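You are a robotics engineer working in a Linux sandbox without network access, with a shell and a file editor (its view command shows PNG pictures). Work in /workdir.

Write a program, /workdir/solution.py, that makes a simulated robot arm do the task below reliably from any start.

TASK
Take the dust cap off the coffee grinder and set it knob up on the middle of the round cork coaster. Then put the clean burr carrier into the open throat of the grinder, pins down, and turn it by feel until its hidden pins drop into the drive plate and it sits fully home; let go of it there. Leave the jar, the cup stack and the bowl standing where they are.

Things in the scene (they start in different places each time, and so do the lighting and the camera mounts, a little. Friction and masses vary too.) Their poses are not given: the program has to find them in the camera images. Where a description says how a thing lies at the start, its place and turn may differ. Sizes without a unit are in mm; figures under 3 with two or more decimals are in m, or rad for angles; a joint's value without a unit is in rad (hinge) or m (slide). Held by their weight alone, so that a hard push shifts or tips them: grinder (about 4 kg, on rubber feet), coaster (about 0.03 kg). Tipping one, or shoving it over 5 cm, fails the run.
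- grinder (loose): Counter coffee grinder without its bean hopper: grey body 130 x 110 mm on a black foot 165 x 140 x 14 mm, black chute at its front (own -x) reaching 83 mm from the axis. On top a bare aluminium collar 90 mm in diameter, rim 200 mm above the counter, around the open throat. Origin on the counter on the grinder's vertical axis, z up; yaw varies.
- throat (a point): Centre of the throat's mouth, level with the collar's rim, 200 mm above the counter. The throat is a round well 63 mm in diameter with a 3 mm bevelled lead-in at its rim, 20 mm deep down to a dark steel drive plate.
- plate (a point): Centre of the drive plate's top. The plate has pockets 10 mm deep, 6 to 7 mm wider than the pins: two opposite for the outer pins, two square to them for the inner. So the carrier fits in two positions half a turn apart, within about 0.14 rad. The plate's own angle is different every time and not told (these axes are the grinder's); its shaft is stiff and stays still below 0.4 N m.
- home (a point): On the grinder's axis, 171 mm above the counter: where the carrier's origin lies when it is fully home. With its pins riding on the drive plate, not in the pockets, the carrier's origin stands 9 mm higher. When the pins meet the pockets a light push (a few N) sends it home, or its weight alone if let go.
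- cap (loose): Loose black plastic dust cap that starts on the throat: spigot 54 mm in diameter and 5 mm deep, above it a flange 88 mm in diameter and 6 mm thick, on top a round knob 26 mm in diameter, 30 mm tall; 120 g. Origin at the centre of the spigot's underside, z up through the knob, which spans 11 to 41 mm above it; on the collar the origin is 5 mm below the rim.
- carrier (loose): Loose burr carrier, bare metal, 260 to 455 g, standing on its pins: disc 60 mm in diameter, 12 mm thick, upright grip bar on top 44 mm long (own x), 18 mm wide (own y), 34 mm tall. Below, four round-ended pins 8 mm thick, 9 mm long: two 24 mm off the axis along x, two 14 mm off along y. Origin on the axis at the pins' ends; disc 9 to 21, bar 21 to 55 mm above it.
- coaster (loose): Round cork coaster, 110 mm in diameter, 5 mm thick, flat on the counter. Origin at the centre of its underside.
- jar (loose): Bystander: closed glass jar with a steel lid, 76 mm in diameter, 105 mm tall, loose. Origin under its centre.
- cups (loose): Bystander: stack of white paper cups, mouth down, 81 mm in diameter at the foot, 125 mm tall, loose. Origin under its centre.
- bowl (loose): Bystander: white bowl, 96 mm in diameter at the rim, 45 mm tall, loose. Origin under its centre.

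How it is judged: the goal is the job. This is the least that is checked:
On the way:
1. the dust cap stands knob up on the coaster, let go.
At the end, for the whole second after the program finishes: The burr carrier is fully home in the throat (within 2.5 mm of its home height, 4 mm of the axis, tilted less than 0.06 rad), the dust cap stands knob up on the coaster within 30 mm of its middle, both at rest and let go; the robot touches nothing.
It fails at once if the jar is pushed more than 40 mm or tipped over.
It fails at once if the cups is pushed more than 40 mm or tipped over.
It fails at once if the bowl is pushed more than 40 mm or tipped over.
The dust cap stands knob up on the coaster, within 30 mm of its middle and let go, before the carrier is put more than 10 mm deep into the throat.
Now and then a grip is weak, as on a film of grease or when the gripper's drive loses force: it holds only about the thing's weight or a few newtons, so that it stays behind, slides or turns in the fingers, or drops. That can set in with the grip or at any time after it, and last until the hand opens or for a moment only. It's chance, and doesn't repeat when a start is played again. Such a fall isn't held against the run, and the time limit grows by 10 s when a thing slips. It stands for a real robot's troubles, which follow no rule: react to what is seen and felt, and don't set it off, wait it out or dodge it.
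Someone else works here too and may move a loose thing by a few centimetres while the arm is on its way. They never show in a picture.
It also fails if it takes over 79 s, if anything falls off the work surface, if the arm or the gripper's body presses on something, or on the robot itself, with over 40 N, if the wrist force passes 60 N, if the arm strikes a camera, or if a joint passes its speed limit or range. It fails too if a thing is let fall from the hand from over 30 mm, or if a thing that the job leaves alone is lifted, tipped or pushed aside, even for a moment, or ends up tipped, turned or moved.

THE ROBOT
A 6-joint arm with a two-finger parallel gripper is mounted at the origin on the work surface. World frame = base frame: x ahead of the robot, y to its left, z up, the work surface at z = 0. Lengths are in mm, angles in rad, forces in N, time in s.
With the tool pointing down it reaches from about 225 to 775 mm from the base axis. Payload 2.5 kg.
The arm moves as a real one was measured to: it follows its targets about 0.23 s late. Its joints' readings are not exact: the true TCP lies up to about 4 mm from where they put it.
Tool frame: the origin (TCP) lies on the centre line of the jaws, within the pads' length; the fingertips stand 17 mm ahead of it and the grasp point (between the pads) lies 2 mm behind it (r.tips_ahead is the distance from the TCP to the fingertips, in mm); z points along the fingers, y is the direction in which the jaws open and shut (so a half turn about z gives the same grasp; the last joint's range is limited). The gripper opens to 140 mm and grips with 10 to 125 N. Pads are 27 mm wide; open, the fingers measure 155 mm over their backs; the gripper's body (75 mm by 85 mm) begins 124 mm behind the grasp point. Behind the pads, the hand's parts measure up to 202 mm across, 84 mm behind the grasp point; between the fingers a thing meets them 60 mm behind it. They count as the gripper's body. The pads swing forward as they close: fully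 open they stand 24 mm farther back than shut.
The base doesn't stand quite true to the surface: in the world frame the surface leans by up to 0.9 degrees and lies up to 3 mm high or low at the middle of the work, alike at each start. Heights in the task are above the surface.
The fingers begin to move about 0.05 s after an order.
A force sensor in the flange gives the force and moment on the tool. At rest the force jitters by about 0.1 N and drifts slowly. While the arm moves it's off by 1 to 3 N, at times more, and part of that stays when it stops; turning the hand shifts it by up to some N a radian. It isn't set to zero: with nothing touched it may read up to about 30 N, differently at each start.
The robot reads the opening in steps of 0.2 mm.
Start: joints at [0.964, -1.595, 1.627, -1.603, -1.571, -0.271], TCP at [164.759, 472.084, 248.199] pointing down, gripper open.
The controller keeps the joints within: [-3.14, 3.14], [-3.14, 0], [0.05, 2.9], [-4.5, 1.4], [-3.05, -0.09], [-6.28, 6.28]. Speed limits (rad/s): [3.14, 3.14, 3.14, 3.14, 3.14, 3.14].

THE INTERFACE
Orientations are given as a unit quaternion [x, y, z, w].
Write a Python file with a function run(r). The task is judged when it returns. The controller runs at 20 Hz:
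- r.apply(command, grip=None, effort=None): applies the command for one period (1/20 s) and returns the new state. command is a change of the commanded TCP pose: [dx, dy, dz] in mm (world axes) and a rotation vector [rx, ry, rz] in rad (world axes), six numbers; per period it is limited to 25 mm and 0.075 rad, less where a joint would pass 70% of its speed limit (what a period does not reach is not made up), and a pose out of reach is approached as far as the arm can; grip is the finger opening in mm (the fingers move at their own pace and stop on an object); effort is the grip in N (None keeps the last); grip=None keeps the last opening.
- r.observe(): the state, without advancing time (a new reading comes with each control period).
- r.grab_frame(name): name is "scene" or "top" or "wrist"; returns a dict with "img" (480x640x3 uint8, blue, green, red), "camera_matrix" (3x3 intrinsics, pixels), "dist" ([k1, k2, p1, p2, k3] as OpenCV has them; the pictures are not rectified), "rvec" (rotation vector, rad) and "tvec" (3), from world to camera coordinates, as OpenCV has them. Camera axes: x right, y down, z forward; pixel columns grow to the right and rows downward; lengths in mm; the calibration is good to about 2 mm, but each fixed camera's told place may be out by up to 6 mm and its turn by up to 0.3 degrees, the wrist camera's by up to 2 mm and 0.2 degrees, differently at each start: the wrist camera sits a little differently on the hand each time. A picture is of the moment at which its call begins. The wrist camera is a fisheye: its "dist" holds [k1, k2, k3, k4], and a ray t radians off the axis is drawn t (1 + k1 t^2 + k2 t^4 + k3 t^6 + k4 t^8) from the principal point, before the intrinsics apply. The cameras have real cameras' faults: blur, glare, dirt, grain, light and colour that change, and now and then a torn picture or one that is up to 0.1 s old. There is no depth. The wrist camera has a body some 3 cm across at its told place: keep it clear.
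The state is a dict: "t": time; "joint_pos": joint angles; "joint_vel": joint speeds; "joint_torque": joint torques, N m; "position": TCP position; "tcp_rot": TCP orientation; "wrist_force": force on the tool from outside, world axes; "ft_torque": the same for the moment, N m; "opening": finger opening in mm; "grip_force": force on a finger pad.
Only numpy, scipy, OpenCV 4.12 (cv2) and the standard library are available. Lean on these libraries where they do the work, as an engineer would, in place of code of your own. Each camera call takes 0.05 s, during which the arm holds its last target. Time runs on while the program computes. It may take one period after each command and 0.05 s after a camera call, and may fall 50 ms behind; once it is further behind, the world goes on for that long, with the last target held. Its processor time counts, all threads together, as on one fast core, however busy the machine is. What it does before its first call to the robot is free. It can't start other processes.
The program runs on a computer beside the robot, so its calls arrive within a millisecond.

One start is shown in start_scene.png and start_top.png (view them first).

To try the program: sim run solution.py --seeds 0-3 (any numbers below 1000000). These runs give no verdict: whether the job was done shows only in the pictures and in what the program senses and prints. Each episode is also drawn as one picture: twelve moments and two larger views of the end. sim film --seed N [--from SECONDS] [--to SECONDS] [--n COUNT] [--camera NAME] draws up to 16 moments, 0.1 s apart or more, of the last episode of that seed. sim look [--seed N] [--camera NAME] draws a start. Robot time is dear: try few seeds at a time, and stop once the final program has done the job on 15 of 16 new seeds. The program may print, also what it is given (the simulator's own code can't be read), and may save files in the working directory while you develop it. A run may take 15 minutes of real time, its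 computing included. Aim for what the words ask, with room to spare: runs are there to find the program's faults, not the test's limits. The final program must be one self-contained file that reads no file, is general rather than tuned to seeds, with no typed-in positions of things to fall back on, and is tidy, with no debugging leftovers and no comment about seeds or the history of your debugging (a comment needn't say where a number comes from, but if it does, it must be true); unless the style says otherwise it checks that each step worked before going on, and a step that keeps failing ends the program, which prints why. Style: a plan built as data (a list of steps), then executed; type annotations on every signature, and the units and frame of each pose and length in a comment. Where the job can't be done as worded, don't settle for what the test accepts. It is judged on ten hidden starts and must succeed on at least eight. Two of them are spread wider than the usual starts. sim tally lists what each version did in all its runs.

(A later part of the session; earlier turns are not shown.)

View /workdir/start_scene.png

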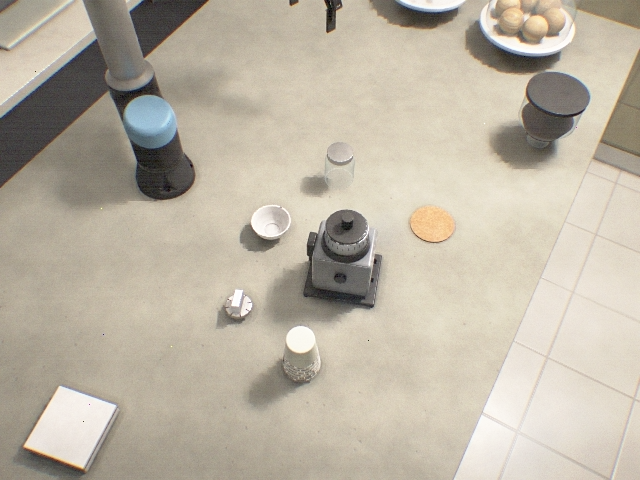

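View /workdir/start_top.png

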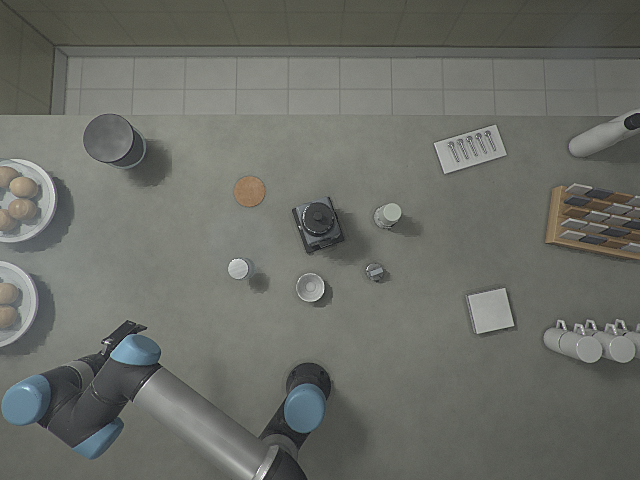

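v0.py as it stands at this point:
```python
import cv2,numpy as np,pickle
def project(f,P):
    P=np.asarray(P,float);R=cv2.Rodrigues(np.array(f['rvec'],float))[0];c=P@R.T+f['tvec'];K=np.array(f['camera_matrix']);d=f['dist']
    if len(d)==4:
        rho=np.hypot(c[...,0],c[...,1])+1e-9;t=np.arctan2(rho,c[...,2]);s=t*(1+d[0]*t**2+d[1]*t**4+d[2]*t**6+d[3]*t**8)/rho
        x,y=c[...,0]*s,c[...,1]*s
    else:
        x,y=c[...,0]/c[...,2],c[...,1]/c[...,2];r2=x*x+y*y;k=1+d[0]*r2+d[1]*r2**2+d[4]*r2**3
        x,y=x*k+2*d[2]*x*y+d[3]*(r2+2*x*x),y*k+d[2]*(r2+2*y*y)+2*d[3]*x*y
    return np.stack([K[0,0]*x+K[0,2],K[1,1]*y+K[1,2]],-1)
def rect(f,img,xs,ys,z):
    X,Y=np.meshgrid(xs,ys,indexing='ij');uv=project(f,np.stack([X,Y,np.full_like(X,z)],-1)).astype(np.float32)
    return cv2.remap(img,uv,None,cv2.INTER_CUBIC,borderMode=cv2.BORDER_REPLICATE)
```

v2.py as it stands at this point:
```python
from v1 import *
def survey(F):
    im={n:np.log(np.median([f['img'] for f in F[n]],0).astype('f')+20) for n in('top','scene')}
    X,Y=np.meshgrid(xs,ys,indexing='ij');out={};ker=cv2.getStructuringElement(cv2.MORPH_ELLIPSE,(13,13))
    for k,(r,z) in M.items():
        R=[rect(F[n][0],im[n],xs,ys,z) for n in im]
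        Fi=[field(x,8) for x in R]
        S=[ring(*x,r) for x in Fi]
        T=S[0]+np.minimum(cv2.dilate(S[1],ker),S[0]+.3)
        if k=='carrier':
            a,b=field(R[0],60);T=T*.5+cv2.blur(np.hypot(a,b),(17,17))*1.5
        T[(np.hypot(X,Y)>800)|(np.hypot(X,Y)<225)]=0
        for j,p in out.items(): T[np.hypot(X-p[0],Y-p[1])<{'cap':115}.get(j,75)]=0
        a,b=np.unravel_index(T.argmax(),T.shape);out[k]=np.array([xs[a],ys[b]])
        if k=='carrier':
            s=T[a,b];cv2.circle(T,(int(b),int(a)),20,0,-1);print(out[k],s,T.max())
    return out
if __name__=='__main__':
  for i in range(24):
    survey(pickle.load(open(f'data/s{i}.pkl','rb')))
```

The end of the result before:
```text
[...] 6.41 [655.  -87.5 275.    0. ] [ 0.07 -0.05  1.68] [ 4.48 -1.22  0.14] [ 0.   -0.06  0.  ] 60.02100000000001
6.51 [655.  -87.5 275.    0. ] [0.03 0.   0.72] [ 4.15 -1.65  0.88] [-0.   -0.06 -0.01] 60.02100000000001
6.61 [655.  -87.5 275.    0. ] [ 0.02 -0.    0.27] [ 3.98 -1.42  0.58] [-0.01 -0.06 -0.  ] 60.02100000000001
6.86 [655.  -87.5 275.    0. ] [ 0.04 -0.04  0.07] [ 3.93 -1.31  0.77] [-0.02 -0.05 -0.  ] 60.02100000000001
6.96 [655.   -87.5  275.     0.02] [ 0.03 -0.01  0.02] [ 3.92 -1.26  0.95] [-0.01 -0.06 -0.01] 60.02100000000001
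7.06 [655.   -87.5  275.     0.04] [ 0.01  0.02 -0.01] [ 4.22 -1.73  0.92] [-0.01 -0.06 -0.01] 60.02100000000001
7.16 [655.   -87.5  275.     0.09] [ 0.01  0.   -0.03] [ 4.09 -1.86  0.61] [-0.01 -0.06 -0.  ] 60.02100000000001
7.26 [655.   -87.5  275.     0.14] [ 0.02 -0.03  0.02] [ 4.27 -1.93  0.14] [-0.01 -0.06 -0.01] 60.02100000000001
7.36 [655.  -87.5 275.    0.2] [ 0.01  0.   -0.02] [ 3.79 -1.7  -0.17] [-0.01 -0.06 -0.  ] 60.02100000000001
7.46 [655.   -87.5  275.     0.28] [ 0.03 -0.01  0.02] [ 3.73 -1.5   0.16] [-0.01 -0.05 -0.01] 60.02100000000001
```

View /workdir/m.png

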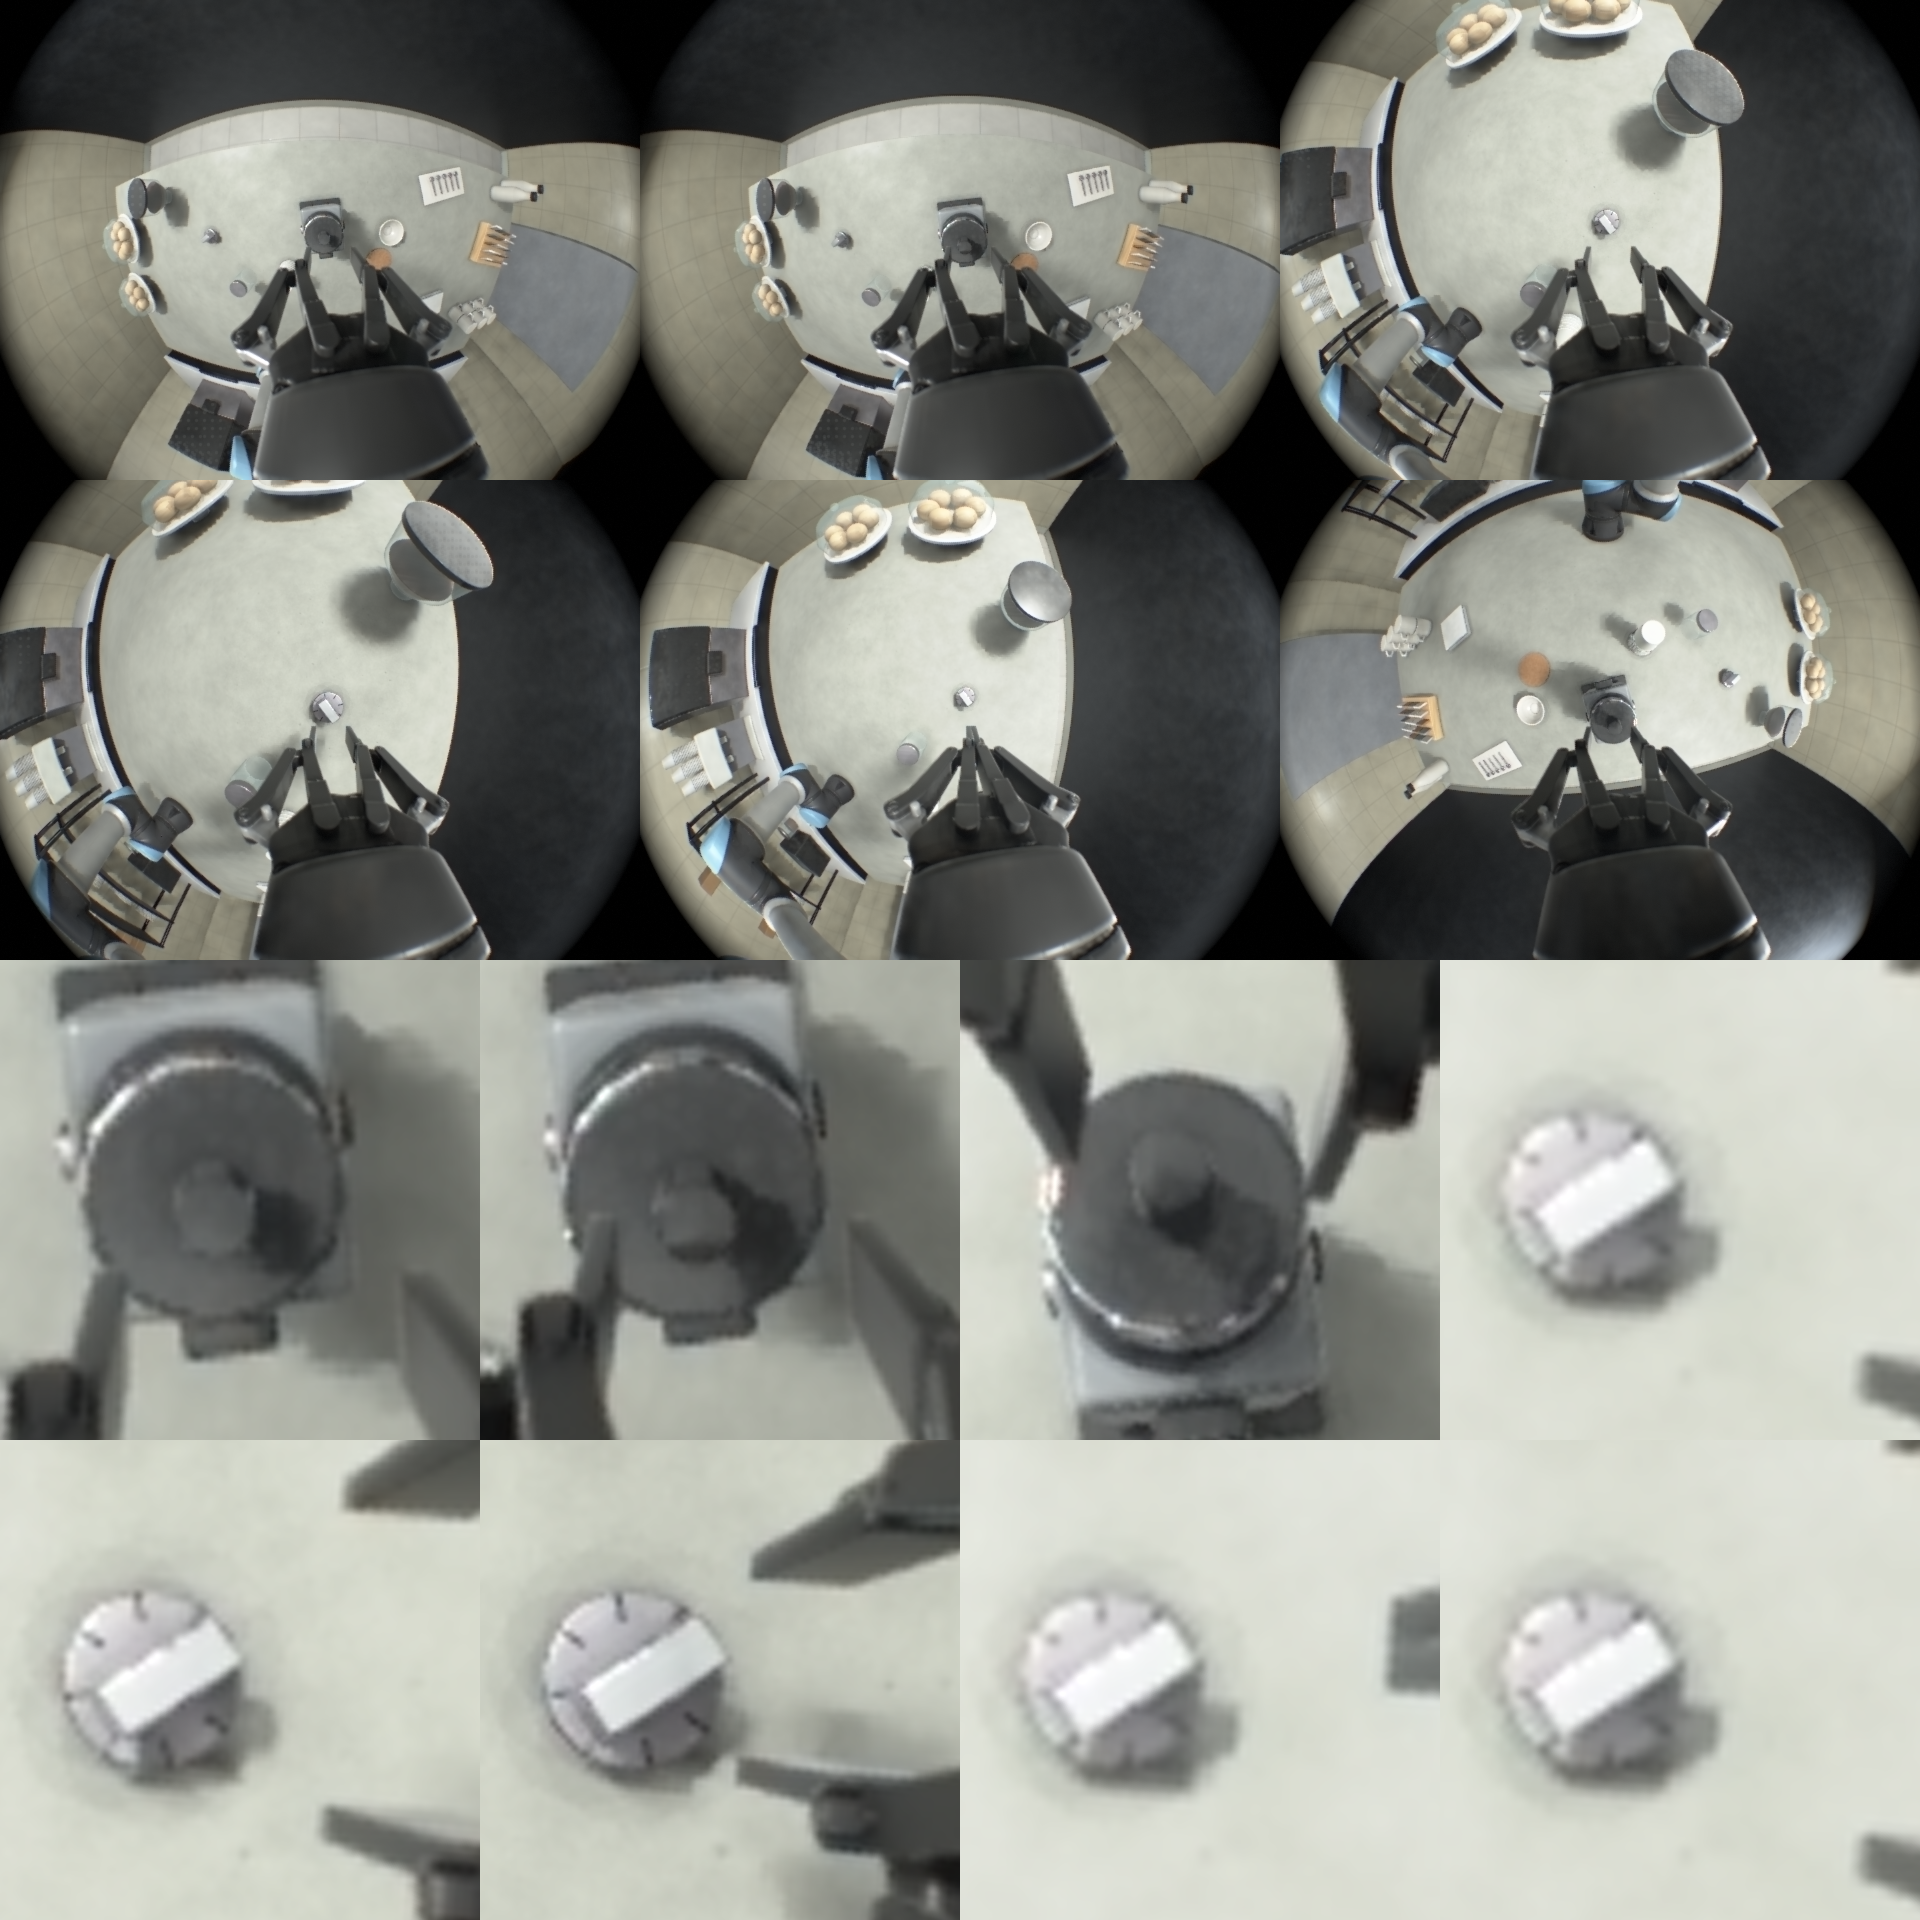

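```bash
cd /workdir; cat > probe2.py <<'E'
import sys;sys.path.insert(0,'/workdir')
from v2 import *
from scipy.spatial.transform import Rotation as Ro
np.set_printoptions(precision=2,suppress=True,linewidth=150)
def run(r):
    s=r.observe()
    m=Ro.from_quat(s['tcp_rot']).as_matrix();cmd=np.r_[s['position'],np.arctan2(m[1,0],m[0,0])]
    def step(d,grip=None):
        nonlocal cmd
        cmd=cmd+d;return r.apply(np.r_[d[:3],0,0,d[3]],grip=grip)
    def go(p,grip=None,w=8):
        d=np.array(p)-cmd;n=int(max(np.linalg.norm(d[:3])/22,abs(d[3])/.07)*1.5)+5;u=np.linspace(0,1,n+1);u=u*u*(3-2*u)
        for du in list(np.diff(u))+[0]*w: step(d*du,grip)
    go([*cmd[:2],290,cmd[3]],0,0)
    for k,p in enumerate([(320,400),(650,200),(640,-230),(320,-350),(320,0)]):
        go([*p,290,cmd[3]],0,2);go([*p,30,cmd[3]]);f0=np.mean([step(np.zeros(4))['wrist_force'] for _ in range(4)],0)
        log=[]
        for i in range(80):
            s=step(np.array([0,0,-.5,0]));log.append((cmd[2],s['position'][2],*(s['wrist_force']-f0)))
            if s['wrist_force'][2]-f0[2]>3:break
        print(p,s['position'][2]-17)
        step(np.array([0,0,s['position'][2]-cmd[2],0]))
        for i in range(8):
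            s=step(np.zeros(4));log.append((cmd[2],s['position'][2],*(s['wrist_force']-f0)))
        if k in(0,1):print(np.array(log[-16:]))
        go([*p,290,cmd[3]],0,0)
E
sim run probe2.py --seeds 3
```

```text
seed 3: stopped at 31.95 s: the force at the wrist passed 60 N (31.95 s)
  peaks (forces smoothed over 0.04 s; joint_speed as a share of its limit): {'wrist_N': 61.1, 'joint_speed': 0.31}
  printed:
    (320, 400) -0.6399171137488935
    [[17.5  19.7   0.18  0.22  0.4 ]
     [17.   19.22 -0.29  0.65  0.25]
     [16.5  18.72 -0.12  0.44  0.57]
     [16.   18.23 -0.79  0.09 -0.05]
     [15.5  17.73 -0.39  0.09  0.59]
     [15.   17.21 -0.6   0.06  0.58]
     [14.5  16.73 -0.7   0.11  0.43]
     [14.   16.36 -4.93 -3.91 14.16]
     [16.36 16.27 -9.9  -8.08 26.98]
     [16.36 16.34 -7.45 -5.73 19.62]
     [16.36 16.35 -5.36 -4.57 13.9 ]
     [16.36 16.39 -4.4  -3.48 10.05]
     [16.36 16.39 -3.56 -2.35  7.56]
     [16.36 16.41 -2.96 -1.9   6.01]
     [16.36 16.47 -2.45 -1.16  4.96]
     [16.36 16.44 -2.05 -0.92  3.67]]
    (650, 200) -2.7915453432954163
    [[15.5  17.69  0.15  0.53 -0.22]
     [15.   17.23  0.75  0.17 -0.03]
     [14.5  16.75  0.36  0.22  0.21]
     [14.   16.21  0.6   0.07  0.04]
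     [13.5  15.71  0.67 -0.22  0.03]
     [13.   15.2   0.48  0.43  0.08]
     [12.5  14.7  -0.02  0.34 -0.11]
     [12.   14.21 -2.31 -0.8   8.45]
     [14.21 14.22 -6.   -1.26 13.17]
     [14.21 14.22 -4.68 -0.64  9.35]
     [14.21 14.29 -3.47 -0.56  6.57]
     [14.21 14.29 -2.49 -0.71  4.79]
     [14.21 14.29 -1.94 -0.76  3.55]
     [14.21 14.33 -1.56 -0.22  2.97]
     [14.21 14.31 -1.14 -0.43  2.5 ]
     [14.21 14.34 -1.19 -0.39  1.91]]
    (640, -230) -4.983888117715297
    (320, -350) -4.489935539738385
    (320, 0) -2.545248224071228
seed 3 drawn, picture: /workdir/pics/film_29_3.png
1 run
```

```bash
cd /workdir; cat > solution.py <<'E'
"""Move the grinder's dust cap to the coaster, then seat the burr carrier by feel.

Units: mm, rad, N, N m, s. Places are in the world (base) frame unless a comment says otherwise.
A "height" is in mm above the counter; a "z" is a world coordinate. The tool always points down,
so a "pose" is the TCP's [x, y, z, yaw], with yaw the heading of the tool's x axis.
"""
from __future__ import annotations

from dataclasses import dataclass, field
from typing import Any, Callable

import cv2
import numpy as np
from scipy.spatial.transform import Rotation

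Array = np.ndarray
State = dict[str, Any]

# Robot.
PERIOD = 0.05                    # s
REACH = (225.0, 790.0)           # mm from the base axis
TRAVEL_Z = 285.0                 # TCP z, mm: the hand and its load clear everything
FREE_SPEED = 450.0               # mm/s, peak, hand empty
CARRY_SPEED = 250.0              # mm/s, peak, hand loaded
YAW_SPEED = 1.4                  # rad/s, peak
APPROACH_OPENING = 50.0          # mm

# Things: heights above the counter and sizes, mm.
RIM = 200.0
CAP_ON_GRINDER = 195.0           # height of the cap's origin
CAP_FLANGE, CAP_TOP = 11.0, 41.0         # above the cap's origin
KNOB_WIDTH = 26.0
COASTER_TOP = 5.0
DISC_TOP, BAR_TOP = 21.0, 55.0           # above the carrier's origin
BAR_WIDTH = 18.0
HOME, RIDING = 171.0, 180.0      # height of the carrier's origin: pins in the pockets, on the plate


class StepFailed(Exception):
    """A step's check did not pass; the message says why."""


def wrap(angle: float, period: float = 2 * np.pi) -> float:
    """The angle (rad) brought within half a period of zero."""
    return (angle + period / 2) % period - period / 2


def turned(xy: Array, yaw: float) -> Array:
    """Plane vectors (..., 2), mm, turned by yaw (rad) about z."""
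    c, s = np.cos(yaw), np.sin(yaw)
    return xy @ np.array([[c, s], [-s, c]])


# ---------------------------------------------------------------- vision

@dataclass(frozen=True)
class Outline:
    """A level edge of a thing, in the thing's own frame."""
    height: float                # mm above the thing's origin
    points: Array                # (n, 2), mm
    normals: Array               # (n,), heading of the edge's normal, rad
    weight: float                # its share of the thing's match score
    round: bool


def circle(radius: float, height: float, weight: float = 1.0) -> Outline:
    """A circle about the thing's axis; radius and height in mm."""
    a = np.linspace(0, 2 * np.pi, 360, endpoint=False)
    return Outline(height, radius * np.c_[np.cos(a), np.sin(a)], a, weight, True)


def rectangle(length: float, width: float, height: float, weight: float) -> Outline:
    """A rectangle about the thing's axis, long along its x; sizes in mm."""
    u, v = np.arange(-length / 2, length / 2, 0.5) + 0.25, np.arange(-width / 2, width / 2, 0.5) + 0.25
    sides = [np.c_[u, np.full_like(u, s * width / 2), np.full_like(u, np.pi / 2)] for s in (-1, 1)]
    ends = [np.c_[np.full_like(v, s * length / 2), v, np.zeros_like(v)] for s in (-1, 1)]
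    rows = np.vstack(sides + ends)
    return Outline(height, rows[:, :2], rows[:, 2], weight, False)


SHAPES: dict[str, list[Outline]] = {
    "cap": [circle(44, CAP_FLANGE, 0.75), circle(13, CAP_TOP, 0.25)],
    "throat": [circle(45, RIM, 0.5), circle(31.5, RIM - 3, 0.5)],
    "coaster": [circle(55, COASTER_TOP)],
    "bowl": [circle(47, 45)],
    "cups": [circle(28.5, 125)],
    "jar": [circle(32, 105)],
    "carrier": [circle(30, DISC_TOP, 0.5), rectangle(44, BAR_WIDTH, BAR_TOP, 0.5)],
}


@dataclass(frozen=True)
class Grid:
    """A level lattice of places: axis 0 along world x, axis 1 along world y."""
    corner: Array                # world xy of cell (0, 0), mm
    shape: tuple[int, int]
    step: float                  # mm

    @staticmethod
    def around(xy: Array, half: float, step: float) -> Grid:
        """The square reaching half (mm) each way from the world place xy (mm)."""
        n = int(half / step)
        return Grid(np.asarray(xy, float) - n * step, (2 * n + 1, 2 * n + 1), step)

    def places(self, margin: int = 0) -> Array:
        """World xy (mm) of every cell, with margin more cells on each side."""
        cells = np.mgrid[-margin:self.shape[0] + margin, -margin:self.shape[1] + margin]
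        return (self.corner + self.step * np.moveaxis(cells, 0, -1)).astype(np.float32)


@dataclass(frozen=True)
class Sighting:
    """Where a thing was seen."""
    xy: Array                    # world, mm
    yaw: float                   # rad, modulo a half turn; 0 for round things
    score: float                 # 1: every edge of its shape was seen


class View:
    """The median of a few pictures from a camera at rest, which drops grain and torn frames."""

    def __init__(self, r: Any, camera: str, count: int = 3) -> None:
        frames = [r.grab_frame(camera) for _ in range(count)]
        median = np.sort([f["img"] for f in frames], axis=0)[count // 2]
        self.image = np.log(median.astype(np.float32) + 20)      # log: edges keep their size in shade
        last = frames[-1]
        self.matrix, self.dist = np.array(last["camera_matrix"]), np.array(last["dist"])
        self.rotation = Rotation.from_rotvec(np.array(last["rvec"])).as_matrix()
        self.shift = np.array(last["tvec"])
        self.centre = -self.rotation.T @ self.shift              # world, mm

    def on_plane(self, grid: Grid, z: float, margin: int = 0) -> Array:
        """The picture as it falls on the grid's cells at the world level z (mm)."""
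        xy = grid.places(margin)
        size = (xy.shape[1], xy.shape[0])
        cell_to_world = np.array([[0, grid.step, xy[0, 0, 0]], [grid.step, 0, xy[0, 0, 1]], [0, 0, z]])
        cell_to_camera = self.rotation @ cell_to_world + np.outer(self.shift, [0, 0, 1])
        lens = cv2.fisheye if len(self.dist) == 4 else cv2
        u, v = lens.initUndistortRectifyMap(self.matrix, self.dist, np.eye(3), np.linalg.inv(cell_to_camera),
                                            size, cv2.CV_32FC1)
        return cv2.remap(self.image, u, v, cv2.INTER_CUBIC, borderMode=cv2.BORDER_REPLICATE)
E
python3 - <<'E'
import cv2,numpy as np,pickle
from v0 import *
from solution import *
o,L,P=pickle.load(open('data/p1_655_-87.pkl','rb'))
class R:
    def grab_frame(s,n): return P[4][2][0]
v=View(R(),'wrist');g=Grid.around(o['carrier'],100,1)
try:
  a=v.on_plane(g,21);p=g.places();b=rect(P[4][2][0],v.image,p[:,0,0].astype(float),p[0,:,1].astype(float),21);print(abs(a-b).max())
except Exception as e: print(e)
d=pickle.load(open('data/s1.pkl','rb'))
class R:
    def grab_frame(s,n): return d['top'][0]
v=View(R(),'top');a=v.on_plane(g,21);b=rect(d['top'][0],v.image,p[:,0,0].astype(float),p[0,:,1].astype(float),21);print(abs(a-b).max())
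E
```

```text
0.0
0.0
```

```bash
cd /workdir; cat >> solution.py <<'E'

    def edges(self, grid: Grid, z: float, margin: int) -> Array:
        """Per cell (cos, sin) of twice the edge's heading, of length 0 (grain) to 1 (a clear edge)."""
        flat = self.on_plane(grid, z, margin)
        light = cv2.GaussianBlur(flat.mean(axis=2), (0, 0), 0.7)
        tint = cv2.GaussianBlur(flat[..., 2] - flat[..., 0], (0, 0), 1.2)
        planes = [(cv2.Sobel(p, -1, 0, 1), cv2.Sobel(p, -1, 1, 0)) for p in (light, 0.4 * tint)]
        xx, yy, xy = (sum(g[i] * g[j] for g in planes) for i, j in ((0, 0), (1, 1), (0, 1)))
        grain = 8 * np.median((xx + yy)[::3, ::3]) + 1e-6
        return np.dstack([xx - yy, 2 * xy]) / (xx + yy + np.float32(grain))[..., None]

    def match(self, shape: list[Outline], grid: Grid, z: float, turns: int = 24) -> Array:
        """Scores (turn, cell x, cell y) of a shape whose origin is at the world level z (mm).

        Turn k is a yaw of k pi / turns; a round shape has one turn only.
        """
        total = np.zeros((1, *grid.shape), np.float32)
        for outline in shape:
            margin = int(np.linalg.norm(outline.points, axis=1).max() / grid.step) + 4
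            edges = self.edges(grid, z + outline.height, margin)
            yaws = [0.0] if outline.round else np.arange(turns) * np.pi / turns
            total = total + np.array([cv2.matchTemplate(edges, stencil(outline, yaw, grid.step, margin), cv2.TM_CCORR)
                                      for yaw in yaws])
        return total


def stencil(outline: Outline, yaw: float, step: float, margin: int) -> Array:
    """The edges an outline turned by yaw (rad) leaves on cells of step mm, as View.edges gives them."""
    cells = np.arange(-margin, margin + 1)
    at = turned(outline.points, yaw) / step
    near = np.exp(-0.5 * ((cells[:, None, None] - at) / 0.8) ** 2)
    near /= near.sum(axis=0)
    twice = 2 * (outline.normals + yaw)
    parts = [(near[..., 0] * part) @ near[..., 1].T for part in (np.cos(twice), np.sin(twice))]
    return (np.dstack(parts) * outline.weight / len(at)).astype(np.float32)


def best_sighting(scores: Array, grid: Grid) -> Sighting:
    """The peak of scores (turn, cell x, cell y), interpolated between the cells and turns."""
    peak = np.array(np.unravel_index(scores.argmax(), scores.shape))
    fine = peak.astype(float)
    for axis, unit in enumerate(np.eye(3, dtype=int)):
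        low, top, high = (scores[tuple((peak + k * unit) % scores.shape)] for k in (-1, 0, 1))
        fine[axis] += 0.5 * (high - low) / (2 * top - low - high + 1e-9)
    return Sighting(grid.corner + grid.step * fine[1:], fine[0] * np.pi / len(scores), float(scores.max()))


WORK_AREA = Grid(np.array([150.0, -600.0]), (260, 480), 2.5)
FOOTPRINT = {"cap": 85.0, "coaster": 55.0, "bowl": 48.0, "cups": 41.0, "jar": 38.0, "carrier": 30.0}   # radii, mm


def stereo_scores(top: View, scene: View, name: str, z: float) -> Array:
    """Scores (1, cell x, cell y) over the work area for a thing with its origin at the world level z (mm).

    The oblique view may disagree by the cameras' errors, and cannot vouch for a place on its own.
    """
    above, aslant = (view.match(SHAPES[name], WORK_AREA, z, turns=10).max(axis=0) for view in (top, scene))
    aslant = cv2.dilate(aslant, cv2.getStructuringElement(cv2.MORPH_ELLIPSE, (13, 13)))
    scores = (above + np.minimum(aslant, above + 0.2)) / 2
    reach = np.linalg.norm(WORK_AREA.places(), axis=2)
    return (scores * (reach > REACH[0]) * (reach < REACH[1]))[None]


def cork_tint(view: View) -> Array:
    """How much redder (log ratio) than the counter a coaster-sized patch is, over the work area."""
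    flat = view.on_plane(WORK_AREA, COASTER_TOP)
    tint = cv2.blur(flat[..., 2] - flat[..., 0], (29, 29))
    return tint - np.median(tint)


def find_things(top: View, scene: View) -> dict[str, Sighting]:
    """Rough places of all things, the plainest first; each one found rules out its footprint."""
    found: dict[str, Sighting] = {}
    for name, radius in FOOTPRINT.items():
        scores = stereo_scores(top, scene, name, CAP_ON_GRINDER if name == "cap" else 0.0)
        if name == "coaster":
            scores *= np.clip(0.4 + 2 * np.maximum(cork_tint(top), cork_tint(scene)), 0, 1)
        for other, seen in found.items():
            scores *= np.linalg.norm(WORK_AREA.places() - seen.xy, axis=2) > radius + FOOTPRINT[other] - 5
        found[name] = best_sighting(scores, WORK_AREA)
        #DBG
    return found
E
cat > t1.py <<'E'
import pickle,time,sys,glob
src=open('solution.py').read().replace("found[name] = best_sighting(scores, WORK_AREA)","found[name] = best_sighting(scores, WORK_AREA); sec[name]=(scores*(np.linalg.norm(WORK_AREA.places()-found[name].xy,axis=2)>40)).max()")
sec={}
exec(src)
cv2.setNumThreads(1)
class R:
    def __init__(s,d): s.d=d;s.k=0
    def grab_frame(s,n): s.k+=1;return s.d[n][s.k%3]
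for i in range(24):
    r=R(pickle.load(open(f'data/s{i}.pkl','rb')));t=time.time()
    f=find_things(View(r,'top'),View(r,'scene'))
    print(i,' '.join(f'{k[:4]}({v.xy[0]:.0f},{v.xy[1]:4.0f}) {v.score:.2f}/{sec[k]:.2f}' for k,v in f.items()),round(time.time()-t,2))
E
python3 t1.py
```

```text
0 cap(632, -46) 0.54/0.37 coas(515,-214) 0.85/0.28 bowl(590, 309) 0.82/0.38 cups(475,  62) 0.78/0.56 jar(590,-326) 0.86/0.38 carr(513, 207) 0.50/0.30 0.76
1 cap(650,  65) 0.52/0.42 coas(405, 266) 0.59/0.29 bowl(543,-312) 0.88/0.40 cups(456,-229) 0.90/0.53 jar(421,  38) 0.65/0.35 carr(618, 262) 0.47/0.28 0.76
2 cap(657, -85) 0.61/0.36 coas(501,-308) 0.82/0.34 bowl(628,-330) 0.88/0.44 cups(475,  42) 0.91/0.64 jar(437, 223) 0.81/0.37 carr(614, 365) 0.41/0.39 0.72
3 cap(641,  -3) 0.54/0.27 coas(433,  84) 0.72/0.18 bowl(428, 267) 0.85/0.47 cups(433,-163) 0.86/0.76 jar(550, 291) 0.89/0.25 carr(531,-320) 0.41/0.32 0.69
4 cap(657, -66) 0.58/0.35 coas(546,-386) 0.83/0.23 bowl(430,-173) 0.88/0.38 cups(594, 293) 0.88/0.50 jar(434, 214) 0.64/0.32 carr(540,  92) 0.49/0.26 0.67
5 cap(707,  23) 0.52/0.33 coas(307, 354) 0.77/0.21 bowl(423,  46) 0.85/0.33 cups(423,-210) 0.88/0.56 jar(589,-327) 0.67/0.35 carr(517, 295) 0.54/0.34 0.69
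6 cap(592,  74) 0.67/0.25 coas(532,-170) 0.68/0.17 bowl(582, 376) 0.80/0.34 cups(569,-350) 0.67/0.65 jar(405,  -5) 0.63/0.28 carr(393, 294) 0.41/0.24 0.72
7 cap(572,  10) 0.62/0.39 coas(533, 222) 0.65/0.26 bowl(576, 324) 0.89/0.50 cups(440,-202) 0.85/0.62 jar(411, -37) 0.74/0.36 carr(634,-274) 0.47/0.36 0.71
8 cap(627, 105) 0.67/0.34 coas(584,-248) 0.84/0.21 bowl(431,-236) 0.92/0.39 cups(418, 201) 0.83/0.43 jar(413, -24) 0.73/0.35 carr(459, 412) 0.58/0.33 0.74
9 cap(562,-117) 0.47/0.26 coas(484,  95) 0.63/0.25 bowl(429,-256) 0.87/0.27 cups(584, 302) 0.66/0.51 jar(440, 250) 0.70/0.34 carr(519,-300) 0.63/0.32 0.75
10 cap(700,  47) 0.63/0.36 coas(553,-410) 0.89/0.27 bowl(471,-216) 0.86/0.40 cups(468,  42) 0.84/0.49 jar(590, 301) 0.57/0.43 carr(414, 268) 0.52/0.32 0.68
11 cap(549,  94) 0.59/0.31 coas(394,-124) 0.79/0.28 bowl(541,-325) 0.89/0.42 cups(406, 193) 0.85/0.67 jar(606, 307) 0.85/0.32 carr(554,-225) 0.53/0.31 0.73
12 cap(627, -56) 0.46/0.28 coas(432,-308) 0.72/0.23 bowl(605,-305) 0.89/0.33 cups(436,   1) 0.86/0.62 jar(488, 291) 0.89/0.36 carr(609, 313) 0.60/0.34 0.73
13 cap(695, -57) 0.66/0.35 coas(524,-384) 0.87/0.25 bowl(581, 317) 0.87/0.37 cups(480, -41) 0.82/0.48 jar(466,-205) 0.78/0.39 carr(362, 270) 0.46/0.33 0.74
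14 cap(587,  63) 0.58/0.31 coas(383,-196) 0.70/0.20 bowl(580, 298) 0.83/0.42 cups(401, 255) 0.81/0.45 jar(418,  50) 0.60/0.31 carr(620,-195) 0.46/0.27 0.73
15 cap(591, -36) 0.63/0.35 coas(529, 151) 0.63/0.34 bowl(435,-268) 0.91/0.40 cups(613, 343) 0.90/0.64 jar(444,  53) 0.79/0.40 carr(559,-334) 0.57/0.31 0.72
16 cap(672, -45) 0.66/0.28 coas(298, 342) 0.74/0.27 bowl(527, 361) 0.86/0.37 cups(435,  -6) 0.86/0.49 jar(578,-318) 0.66/0.31 carr(492,-191) 0.46/0.36 0.73
17 cap(659, -90) 0.54/0.33 coas(554,-291) 0.84/0.21 bowl(434, 232) 0.87/0.38 cups(436,  30) 0.82/0.54 jar(564, 347) 0.73/0.45 carr(368,-295) 0.53/0.41 0.7
18 cap(670, 110) 0.66/0.28 coas(509,-277) 0.75/0.26 bowl(409,-222) 0.87/0.39 cups(414, 171) 0.81/0.36 jar(405,  48) 0.46/0.32 carr(481, 260) 0.41/0.32 0.69
19 cap(556, 133) 0.65/0.34 coas(447,-317) 0.85/0.33 bowl(575,-365) 0.93/0.46 cups(587, 363) 0.90/0.69 jar(428, 250) 0.81/0.38 carr(456,  23) 0.56/0.26 0.75
20 cap(701, -86) 0.64/0.36 coas(596,-278) 0.84/0.25 bowl(471,  -9) 0.89/0.43 cups(431,-208) 0.90/0.49 jar(425, 182) 0.67/0.33 carr(510, 308) 0.54/0.29 0.72
21 cap(692, -37) 0.51/0.34 coas(467,-256) 0.83/0.28 bowl(593,-279) 0.89/0.39 cups(575, 323) 0.94/0.58 jar(472, -47) 0.75/0.41 carr(400, 273) 0.52/0.33 0.74
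22 cap(616,-138) 0.62/0.34 coas(618,-304) 0.82/0.26 bowl(463,  -8) 0.89/0.39 cups(562, 319) 0.92/0.74 jar(439,-252) 0.85/0.35 carr(433, 263) 0.49/0.39 0.71
23 cap(585, -67) 0.60/0.37 coas(491,-236) 0.87/0.26 bowl(553, 307) 0.91/0.41 cups(476,  41) 0.92/0.73 jar(580,-373) 0.82/0.37 carr(355, 333) 0.51/0.36 0.74
```

```bash
cd /workdir; python3 - <<'E'
s=open('solution.py').read()
s=s.replace('''def find_things(''','''def busyness(view: View) -> Array:
    """The density (0 to 1) of edges in a carrier-sized patch, over the work area."""
    return cv2.blur(np.linalg.norm(view.edges(WORK_AREA, DISC_TOP + 10, 0), axis=2), (19, 19))


def find_things(''')
s=s.replace('''        for other, seen in found''','''        if name == "carrier":
            above = busyness(top)
            scores *= above + np.minimum(busyness(scene), above)
        for other, seen in found''')
open('solution.py','w').write(s)
E
python3 t1.py | sed 's/cap.*carr/ /'
```

```text
0  (513, 207) 0.79/0.26 0.83
1  (618, 262) 0.74/0.28 0.8
2  (614, 365) 0.68/0.41 0.75
3  (530,-319) 0.55/0.27 0.75
4  (540,  92) 0.84/0.27 0.76
5  (514, 293) 0.79/0.41 0.76
6  (393, 294) 0.58/0.23 0.76
7  (633,-274) 0.83/0.43 0.73
8  (459, 412) 0.97/0.28 0.72
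9  (519,-300) 0.84/0.18 0.77
10  (414, 268) 0.84/0.29 0.71
11  (554,-225) 0.88/0.29 0.7
12  (608, 313) 0.82/0.33 0.66
13  (361, 270) 0.76/0.36 0.63
14  (620,-195) 0.68/0.26 0.63
15  (559,-334) 0.93/0.31 0.65
16  (492,-191) 0.71/0.29 0.66
17  (368,-295) 0.88/0.42 0.64
18  (482, 259) 0.65/0.46 0.63
19  (456,  23) 0.99/0.29 0.66
20  (510, 308) 0.87/0.30 0.7
21  (400, 272) 0.89/0.36 0.72
22  (433, 263) 0.83/0.29 0.67
23  (355, 333) 0.90/0.31 0.71
```

```bash
cd /workdir; sed -i '/#DBG/d' solution.py; cat >> solution.py <<'E'


# ---------------------------------------------------------------- arm

class Arm:
    """Moves the downward-pointing tool and keeps watch on what it holds."""

    def __init__(self, r: Any) -> None:
        self.r = r
        self.state: State = r.observe()
        self.target = self.pose()            # the commanded pose; its yaw is not wrapped
        self.held_width: float | None = None     # mm, while the jaws grip something

    def pose(self) -> Array:
        """The measured pose."""
        axis = Rotation.from_quat(self.state["tcp_rot"]).apply([1, 0, 0])
        return np.r_[self.state["position"], np.arctan2(axis[1], axis[0])]

    def step(self, change: Array, opening: float | None = None, effort: float | None = None) -> None:
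        """One period; change is [dx, dy, dz, dyaw], opening in mm, effort in N."""
        self.target = self.target + change
        self.state = self.r.apply([*change[:3], 0.0, 0.0, change[3]], grip=opening, effort=effort)
        if self.held_width is not None and self.state["opening"] < self.held_width - 6:
            self.held_width = None
            raise StepFailed("the load slipped out of the jaws")

    def rest(self, periods: int) -> Array:
        """Holds still; returns the mean load on the tool: force (N) and moment (N m), world axes."""
        loads = []
        for _ in range(periods):
            self.step(np.zeros(4))
            loads.append(np.r_[self.state["wrist_force"], self.state["ft_torque"]])
        return np.mean(loads, axis=0)

    def settle(self, within: float = 0.4) -> None:
        """Waits until the tool is within so many mm of its target."""
        for _ in range(20):
            error = self.target - self.pose()
            if np.linalg.norm(error[:3]) + 100 * abs(wrap(error[3])) < within:
                return
            self.rest(1)

    def move(self, pose: Array, speed: float | None = None, within: float = 0.4) -> None:
        """A smooth straight move (peak speed in mm/s) that backs off if the hand meets something."""
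        speed = speed or (FREE_SPEED if self.held_width is None else CARRY_SPEED)
        way = np.asarray(pose, float) - self.target
        length = np.linalg.norm(way[:3])
        seconds = max(1.5 * length / speed, 1.5 * abs(way[3]) / YAW_SPEED, np.sqrt(length / 250), PERIOD)
        share = np.linspace(0, 1, int(np.ceil(seconds / PERIOD)) + 1)
        before = self.state["wrist_force"]
        for part in np.diff(share ** 2 * (3 - 2 * share)):
            self.step(way * part)
            if np.linalg.norm(self.state["wrist_force"] - before) > 18:
                self.recoil(10.0)
                raise StepFailed("the hand met something on its way")
        self.settle(within)

    def move_z(self, z: float, speed: float | None = None, within: float = 0.4) -> None:
        """Straight up or down to the TCP level z (mm)."""
        self.move(np.r_[self.target[:2], z, self.target[3]], speed, within)

    def travel(self, pose: Array) -> None:
        """To a pose by way of the travel level."""
        if self.target[2] < TRAVEL_Z - 1:
            self.move_z(TRAVEL_Z, within=25)
        self.move(np.r_[pose[:2], TRAVEL_Z, pose[3]], within=0.4 if pose[2] == TRAVEL_Z else 10)
        if pose[2] != TRAVEL_Z:
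            self.move(pose)

    def recoil(self, rise: float) -> None:
        """Stops short and ends rise mm above where the tool is; an overshoot upward beats the arm's lag."""
        back = self.pose() - self.target
        back[3] = wrap(back[3])
        back[2] += rise + 3
        parts = int(max(np.linalg.norm(back[:3]) / 24, abs(back[3]) / 0.07)) + 1
        for _ in range(parts):
            self.step(back / parts)
        self.rest(1)
        self.step(np.array([0, 0, -3.0, 0]))

    def touch_down(self, lowest: float, speed: float) -> tuple[float, Array] | None:
        """Creeps down (mm/s), at most to the TCP level lowest (mm), and stops 1 mm above what it touches.

        Returns the TCP's z at the touch and the force felt (N, world axes), or None if nothing was met.
        """
        recent = [self.rest(3)[:3]] * 8
        while self.state["position"][2] > lowest:
            self.step(np.array([0, 0, -speed * PERIOD, 0]))
            force = self.state["wrist_force"] - np.median(recent[-12:], axis=0)
            if force[2] > 3.0 or np.linalg.norm(force) > 4.5:
                z = self.state["position"][2]
                self.recoil(1.0)
                return z, force
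            recent.append(self.state["wrist_force"])
        self.recoil(0.0)
        return None

    def set_jaws(self, opening: float, effort: float) -> float:
        """Drives the fingers (mm, N) until they stand still; returns their opening."""
        self.held_width = None
        openings: list[float] = []
        while len(openings) < 4 or (np.ptp(openings[-3:]) > 0.3 and len(openings) < 30):
            self.step(np.zeros(4), opening, effort)
            openings.append(self.state["opening"])
        return openings[-1]

    def grip(self, width: float, effort: float) -> None:
        """Closes with effort (N) on something that should be width mm across."""
        opening = self.set_jaws(0.0, effort)
        if abs(opening - width) > 3:
            raise StepFailed(f"the jaws closed to {opening:.1f} mm, not {width:.0f} mm")
        self.held_width = opening

    def tips_below(self, opening: float) -> float:
        """How far (mm) the fingertips stand below the TCP; they draw back 24 mm as they open to 140 mm."""
        return self.r.tips_ahead - 24 * (opening / 140) ** 2.3

    def nearest_yaw(self, yaw: float, period: float) -> float:
        """Of the yaws (rad) a whole number of periods from yaw, the one the tool is nearest."""
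        return self.target[3] + wrap(yaw - self.target[3], period)


# ---------------------------------------------------------------- job

class Job:
    """What is known about the scene, and the plan's steps."""

    def __init__(self, r: Any) -> None:
        self.r = r
        self.arm = Arm(r)
        self.things: dict[str, Sighting] = {}
        self.lens = np.zeros(2)      # the wrist camera from the TCP, mm, in world axes at yaw 0
        self.counter = 0.0           # world z of the counter, mm
        self.hang = 0.0              # how far the held thing's origin is below the TCP, mm

    def sight(self, name: str, xy: Array, height: float, search: float) -> Sighting:
        """A wrist-camera fix of a thing within search mm of the world place xy, origin at height (mm)."""
        grid = Grid.around(xy, search, 1.0)
        seen = best_sighting(View(self.r, "wrist").match(SHAPES[name], grid, self.counter + height), grid)
        print(f"   {self.arm.state['t']:.1f} {name} {seen.xy.round(1)} d{(seen.xy - xy).round(1)} yaw {seen.yaw:.3f} score {seen.score:.2f}") #DBG
        return seen

    def look_down_on(self, name: str, xy: Array, height: float, yaw: float) -> Sighting:
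        """A fix from straight above, where an error in the thing's height does not shift it."""
        for _ in range(2):
            self.arm.travel(np.r_[xy - turned(self.lens, yaw), TRAVEL_Z, yaw])
            seen = self.sight(name, xy, height, 70)
            if seen.score < 0.25:
                raise StepFailed(f"the {name} is not where it was seen")
            if np.linalg.norm(seen.xy - xy) < 30:
                break
            xy = seen.xy
        self.things[name] = seen
        return seen

    def outward(self, xy: Array) -> float:
        """The yaw (rad) that puts the wrist camera on the far side of the hand at the world place xy."""
        return float(np.arctan2(xy[1], xy[0]))

    def survey(self) -> None:
        self.things = find_things(View(self.r, "top"), View(self.r, "scene"))
        self.things["throat"] = self.things["cap"]
        self.lens = turned((View(self.r, "wrist", 1).centre - self.arm.target[:3])[:2], -self.arm.target[3])
        self.arm.step(np.zeros(4), APPROACH_OPENING)
        print({k: (v.xy.round().tolist(), round(v.score, 2)) for k, v in self.things.items()}) #DBG

    def pick_cap(self) -> None:
        arm = self.arm
        yaw = self.outward(self.things["cap"].xy)
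        cap = self.look_down_on("cap", self.things["cap"].xy, CAP_ON_GRINDER, yaw)
        tips = arm.tips_below(APPROACH_OPENING)
        arm.move(np.r_[cap.xy, self.counter + CAP_ON_GRINDER + CAP_TOP + 15 + tips, yaw])
        self.sight("cap", cap.xy, CAP_ON_GRINDER, 60)
        flange = self.counter + CAP_ON_GRINDER + CAP_FLANGE + tips
        arm.move_z(flange + 8)
        touch = arm.touch_down(flange - 12, 6.0)
        if touch is None:
            raise StepFailed("no flange")
        self.counter += touch[0] - flange
        print("counter", self.counter, touch) #DBG
        arm.move_z(touch[0] + 5, within=1)
        self.hang = arm.target[2] - self.counter - CAP_ON_GRINDER
        arm.grip(KNOB_WIDTH, 20)
        arm.move_z(TRAVEL_Z)

    def place_cap(self) -> None:
        arm = self.arm
        yaw = self.outward(self.things["coaster"].xy)
        coaster = self.look_down_on("coaster", self.things["coaster"].xy, 0.0, yaw)
        level = self.counter + COASTER_TOP + self.hang
        arm.travel(np.r_[coaster.xy, level + 45, yaw])
        self.sight("coaster", coaster.xy, 0.0, 60)
        arm.move_z(level + 8)
        touch = arm.touch_down(level - 15, 6.0)
        print("coaster touch", touch[0] - level, touch) #DBG
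        arm.set_jaws(APPROACH_OPENING, 20)
        arm.move_z(level + 100)
        self.sight("coaster", coaster.xy, 0.0, 60)
        self.sight("cap", coaster.xy, COASTER_TOP, 60)

    def pick_carrier(self) -> None:
        arm = self.arm
        rough = self.things["carrier"]
        seen = self.look_down_on("carrier", rough.xy, 0.0, self.outward(rough.xy))
        yaw = arm.nearest_yaw(seen.yaw, np.pi)
        tips = arm.tips_below(BAR_WIDTH)
        arm.travel(np.r_[seen.xy, self.counter + BAR_TOP + 20 + tips, yaw])
        seen = self.sight("carrier", seen.xy, 0.0, 60)
        arm.move(np.r_[seen.xy, arm.target[2], arm.nearest_yaw(seen.yaw, np.pi)], within=1.5)
        self.hang = DISC_TOP + 7 + tips
        arm.move_z(self.counter + self.hang, 100)
        self.sight("carrier", seen.xy, 0.0, 20)
        arm.grip(BAR_WIDTH, 30)
        self.sight("carrier", seen.xy, 0.0, 20)
        arm.move_z(TRAVEL_Z, within=25)

    def insert_carrier(self) -> None:
        arm = self.arm
        xy = self.things["throat"].xy
        yaw = self.outward(xy)
        throat = self.look_down_on("throat", xy, 0.0, yaw)
        self.sight("carrier", arm.target[:2], arm.target[2] - self.hang - self.counter, 20)
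        arm.move(np.r_[throat.xy, self.counter + RIM + 20 + self.hang, yaw])
        self.sight("throat", throat.xy, 0.0, 50)
        arm.move_z(self.counter + RIM - 3 + self.hang)
        for _ in range(6):
            touch = arm.touch_down(self.counter + HOME - 6 + self.hang, 7.0)
            if touch is None:
                raise StepFailed("no plate")
            height = touch[0] - self.hang - self.counter
            print("insert", height, touch[1].round(1)) #DBG
            if height < RIDING + 4:
                break
            push = touch[1][:2]
            arm.move(arm.target + np.r_[push / np.linalg.norm(push), 0, 0])
        arm.set_jaws(25, 40)

    def turn_carrier(self) -> None:
        arm = self.arm
        arm.move_z(self.counter + RIDING + DISC_TOP + 5 + arm.tips_below(25))
        zero = arm.rest(4)
        way = 1.0 if arm.state["joint_pos"][5] > 0 else -1.0
        for k in range(int(4.0 / 0.04)):
            arm.step(np.array([0, 0, 0, way * 0.04]))
            if -way * (arm.state["ft_torque"][2] - zero[5]) > 0.15:
                break
        print("turned", k * 0.04) #DBG
        arm.recoil(0.0)
        arm.move(arm.target - [0, 0, 0, way * 0.3], within=2)
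        disc = self.counter + DISC_TOP + arm.tips_below(25)
        touch = arm.touch_down(disc + HOME - 5, 6.0)
        print("HEIGHT", touch[0] - disc, touch) #DBG
        arm.set_jaws(40, 20)
        arm.move_z(TRAVEL_Z + 20)


def run(r: Any) -> None:
    cv2.setNumThreads(1)
    job = Job(r)
    for step in (job.survey, job.pick_cap, job.place_cap, job.pick_carrier, job.insert_carrier, job.turn_carrier):
        print(job.arm.state["t"], step.__name__)
        step()
E
cat > devtail.py <<'E'

_run=run
def run(r):
    import pickle,traceback,hashlib
    class P:
        tips_ahead=r.tips_ahead
        def observe(s): return r.observe()
        def apply(s,c,grip=None,effort=None):
            st=r.apply(c,grip=grip,effort=effort);L.append((c,grip,effort,st));return st
        def grab_frame(s,n):
            f=r.grab_frame(n);F.append((n,r.observe(),f));return f
    L=[];F=[]
    try: _run(P())
    except Exception: print(traceback.format_exc()[-600:])
    finally:
        if F:
            fn='data/r_'+hashlib.md5(np.array(F[0][2]['rvec']).tobytes()).hexdigest()[:6]+'.pkl';print('LOG',fn)
            pickle.dump((L,F),open(fn,'wb'))
E
cat > go.sh <<'E'
cat solution.py devtail.py > dev.py
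sim run dev.py --seeds $1 | tee last.txt
python3 - <<'P'
import re,os
s=None
for l in open('last.txt'):
    m=re.match(r'seed (\d+):',l)
    if m:s=m[1]
    m=re.search(r'LOG (\S+)',l)
    if m: os.rename(m[1],f'data/run{s}.pkl')
P
E
bash go.sh 2-3
```

```text
seed 2: ran (47.83 s, 1.03 s of it while the program computed)
  peaks (forces smoothed over 0.04 s; joint_speed as a share of its limit): {'wrist_N': 9.73, 'joint_speed': 0.32}; upsets: ['coaster was moved 19 mm at 14.5 s']
  printed:
    0.0 survey
    {'cap': ([641.0, -2.0], 0.55), 'coaster': ([433.0, 84.0], 0.73), 'bowl': ([428.0, 267.0], 0.84), 'cups': ([433.0, -163.0], 0.86), 'jar': ([549.0, 292.0], 0.89), 'carrier': ([530.0, -318.0], 0.55), 'throat': ([641.0, -2.0], 0.55)}
    1.1167 pick_cap
       4.2 cap [635.   -1.5] d[-5.9  0.9] yaw 0.000 score 0.59
       5.5 cap [638.2  -2.7] d[ 3.2 -1.3] yaw 0.000 score 0.46
    counter -2.8890563863297416 (np.float64(217.86319483880936), array([-0.97689928, -0.02533137,  3.78832581]))
    10.6167 place_cap
       12.9 coaster [426.1  88.1] d[-7.1  3.7] yaw 0.000 score 0.67
       15.5 coaster [408.2  80.5] d[-18.   -7.6] yaw 0.000 score 0.62
    coaster touch 0.9780800848728575 (np.float64(33.84127492368222), array([-1.75385015, -0.07058475,  7.53157442]))
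       19.8 coaster [443.1  77.3] d[ 17.  -10.8] yaw 0.000 score 0.42
       19.8 cap [427.6  86.9] d[ 1.4 -1.2] yaw 0.000 score 0.65
    19.7667 pick_carrier
       22.8 carrier [ 526. -315.] d[-4.1  3.1] yaw 2.258 score 0.56
       25.4 carrier [ 527.9 -316.3] d[ 1.9 -1.3] yaw 2.238 score 0.40
       27.1 carrier [ 529.8 -317.1] d[ 1.9 -0.8] yaw 2.256 score 0.31
       27.6 carrier [ 508.3 -297.6] d[-19.6  18.7] yaw 2.374 score 0.28
    29.2833 insert_carrier
       32.1 throat [ 6.355e+02 -3.000e-01] d[-5.4  2. ] yaw 0.000 score 0.84
       32.1 carrier [560.6 -17.7] d[ 2.  -0.3] yaw 0.071 score 0.26
       34.1 throat [6.37e+02 2.00e-01] d[1.5 0.6] yaw 0.000 score 0.40
    insert 181.75343963240647 [-0.6  0.3  3.5]
    37.8833 turn_carrier
    turned 2.0
    HEIGHT 170.7387019759899 (np.float64(205.39321075746327), array([-1.6808467 ,  0.01354432,  4.53534384]))
    LOG data/r_527ce8.pkl
seed 3: ran (32.01 s, 0.96 s of it while the program computed)
  peaks (forces smoothed over 0.04 s; joint_speed as a share of its limit): {'wrist_N': 7.03, 'joint_speed': 0.41}; upsets: ['coaster was moved 25 mm at 12.2 s']
  printed:
    0.0 survey
    {'cap': ([657.0, -84.0], 0.61), 'coaster': ([501.0, -308.0], 0.83), 'bowl': ([628.0, -330.0], 0.88), 'cups': ([475.0, 43.0], 0.91), 'jar': ([437.0, 223.0], 0.81), 'carrier': ([614.0, 365.0], 0.67), 'throat': ([657.0, -84.0], 0.61)}
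    1.0833 pick_cap
       4.4 cap [655.6 -79.4] d[-1.4  4.6] yaw 0.000 score 0.60
       5.7 cap [659.8 -78.2] d[4.2 1.3] yaw 0.000 score 0.47
    counter -3.3287785436014303 (np.float64(217.42347268153767), array([-0.95008033,  0.62692834,  4.23224704]))
    10.9833 place_cap
       13.3 coaster [ 488.8 -281.6] d[-12.2  26.4] yaw 0.000 score 0.61
       15.9 coaster [ 469.8 -274.1] d[-19.    7.5] yaw 0.000 score 0.55
    coaster touch -0.8423627852174249 (np.float64(31.58110989632025), array([-0.90726094,  1.09963879,  5.73569123]))
       20.5 coaster [ 490.  -279.5] d[1.3 2.1] yaw 0.000 score 0.51
       20.5 cap [ 489.6 -281.7] d[ 0.8 -0.1] yaw 0.000 score 0.53
    20.4833 pick_carrier
       24.2 carrier [614.1 369. ] d[0.3 4.1] yaw 2.103 score 0.65
       27.7 carrier [614.5 368.4] d[ 0.3 -0.6] yaw 2.146 score 0.55
       29.5 carrier [614.1 367.8] d[-0.4 -0.6] yaw 2.136 score 0.46
       30.0 carrier [615.5 368.7] d[1.1 0.3] yaw 2.180 score 0.32
    e 492, in run
        step()
        ~~~~^^
      File "/workdir/dev.py", line 445, in pick_carrier
        arm.move_z(TRAVEL_Z, within=25)
        ~~~~~~~~~~^^^^^^^^^^^^^^^^^^^^^
      File "/workdir/dev.py", line 290, in move_z
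        self.move(np.r_[self.target[:2], z, self.target[3]], speed, within)
        ~~~~~~~~~^^^^^^^^^^^^^^^^^^^^^^^^^^^^^^^^^^^^^^^^^^^^^^^^^^^^^^^^^^
      File "/workdir/dev.py", line 282, in move
        self.step(way * part)
        ~~~~~~~~~^^^^^^^^^^^^
      File "/workdir/dev.py", line 255, in step
        raise StepFailed("the load slipped out of the jaws")
    program.StepFailed: the load slipped out of the jaws
    
    LOG data/r_336d67.pkl
seed 2 drawn, picture: /workdir/pics/film_31_2.png
seed 3 drawn, picture: /workdir/pics/film_31_3.png
2 run
```

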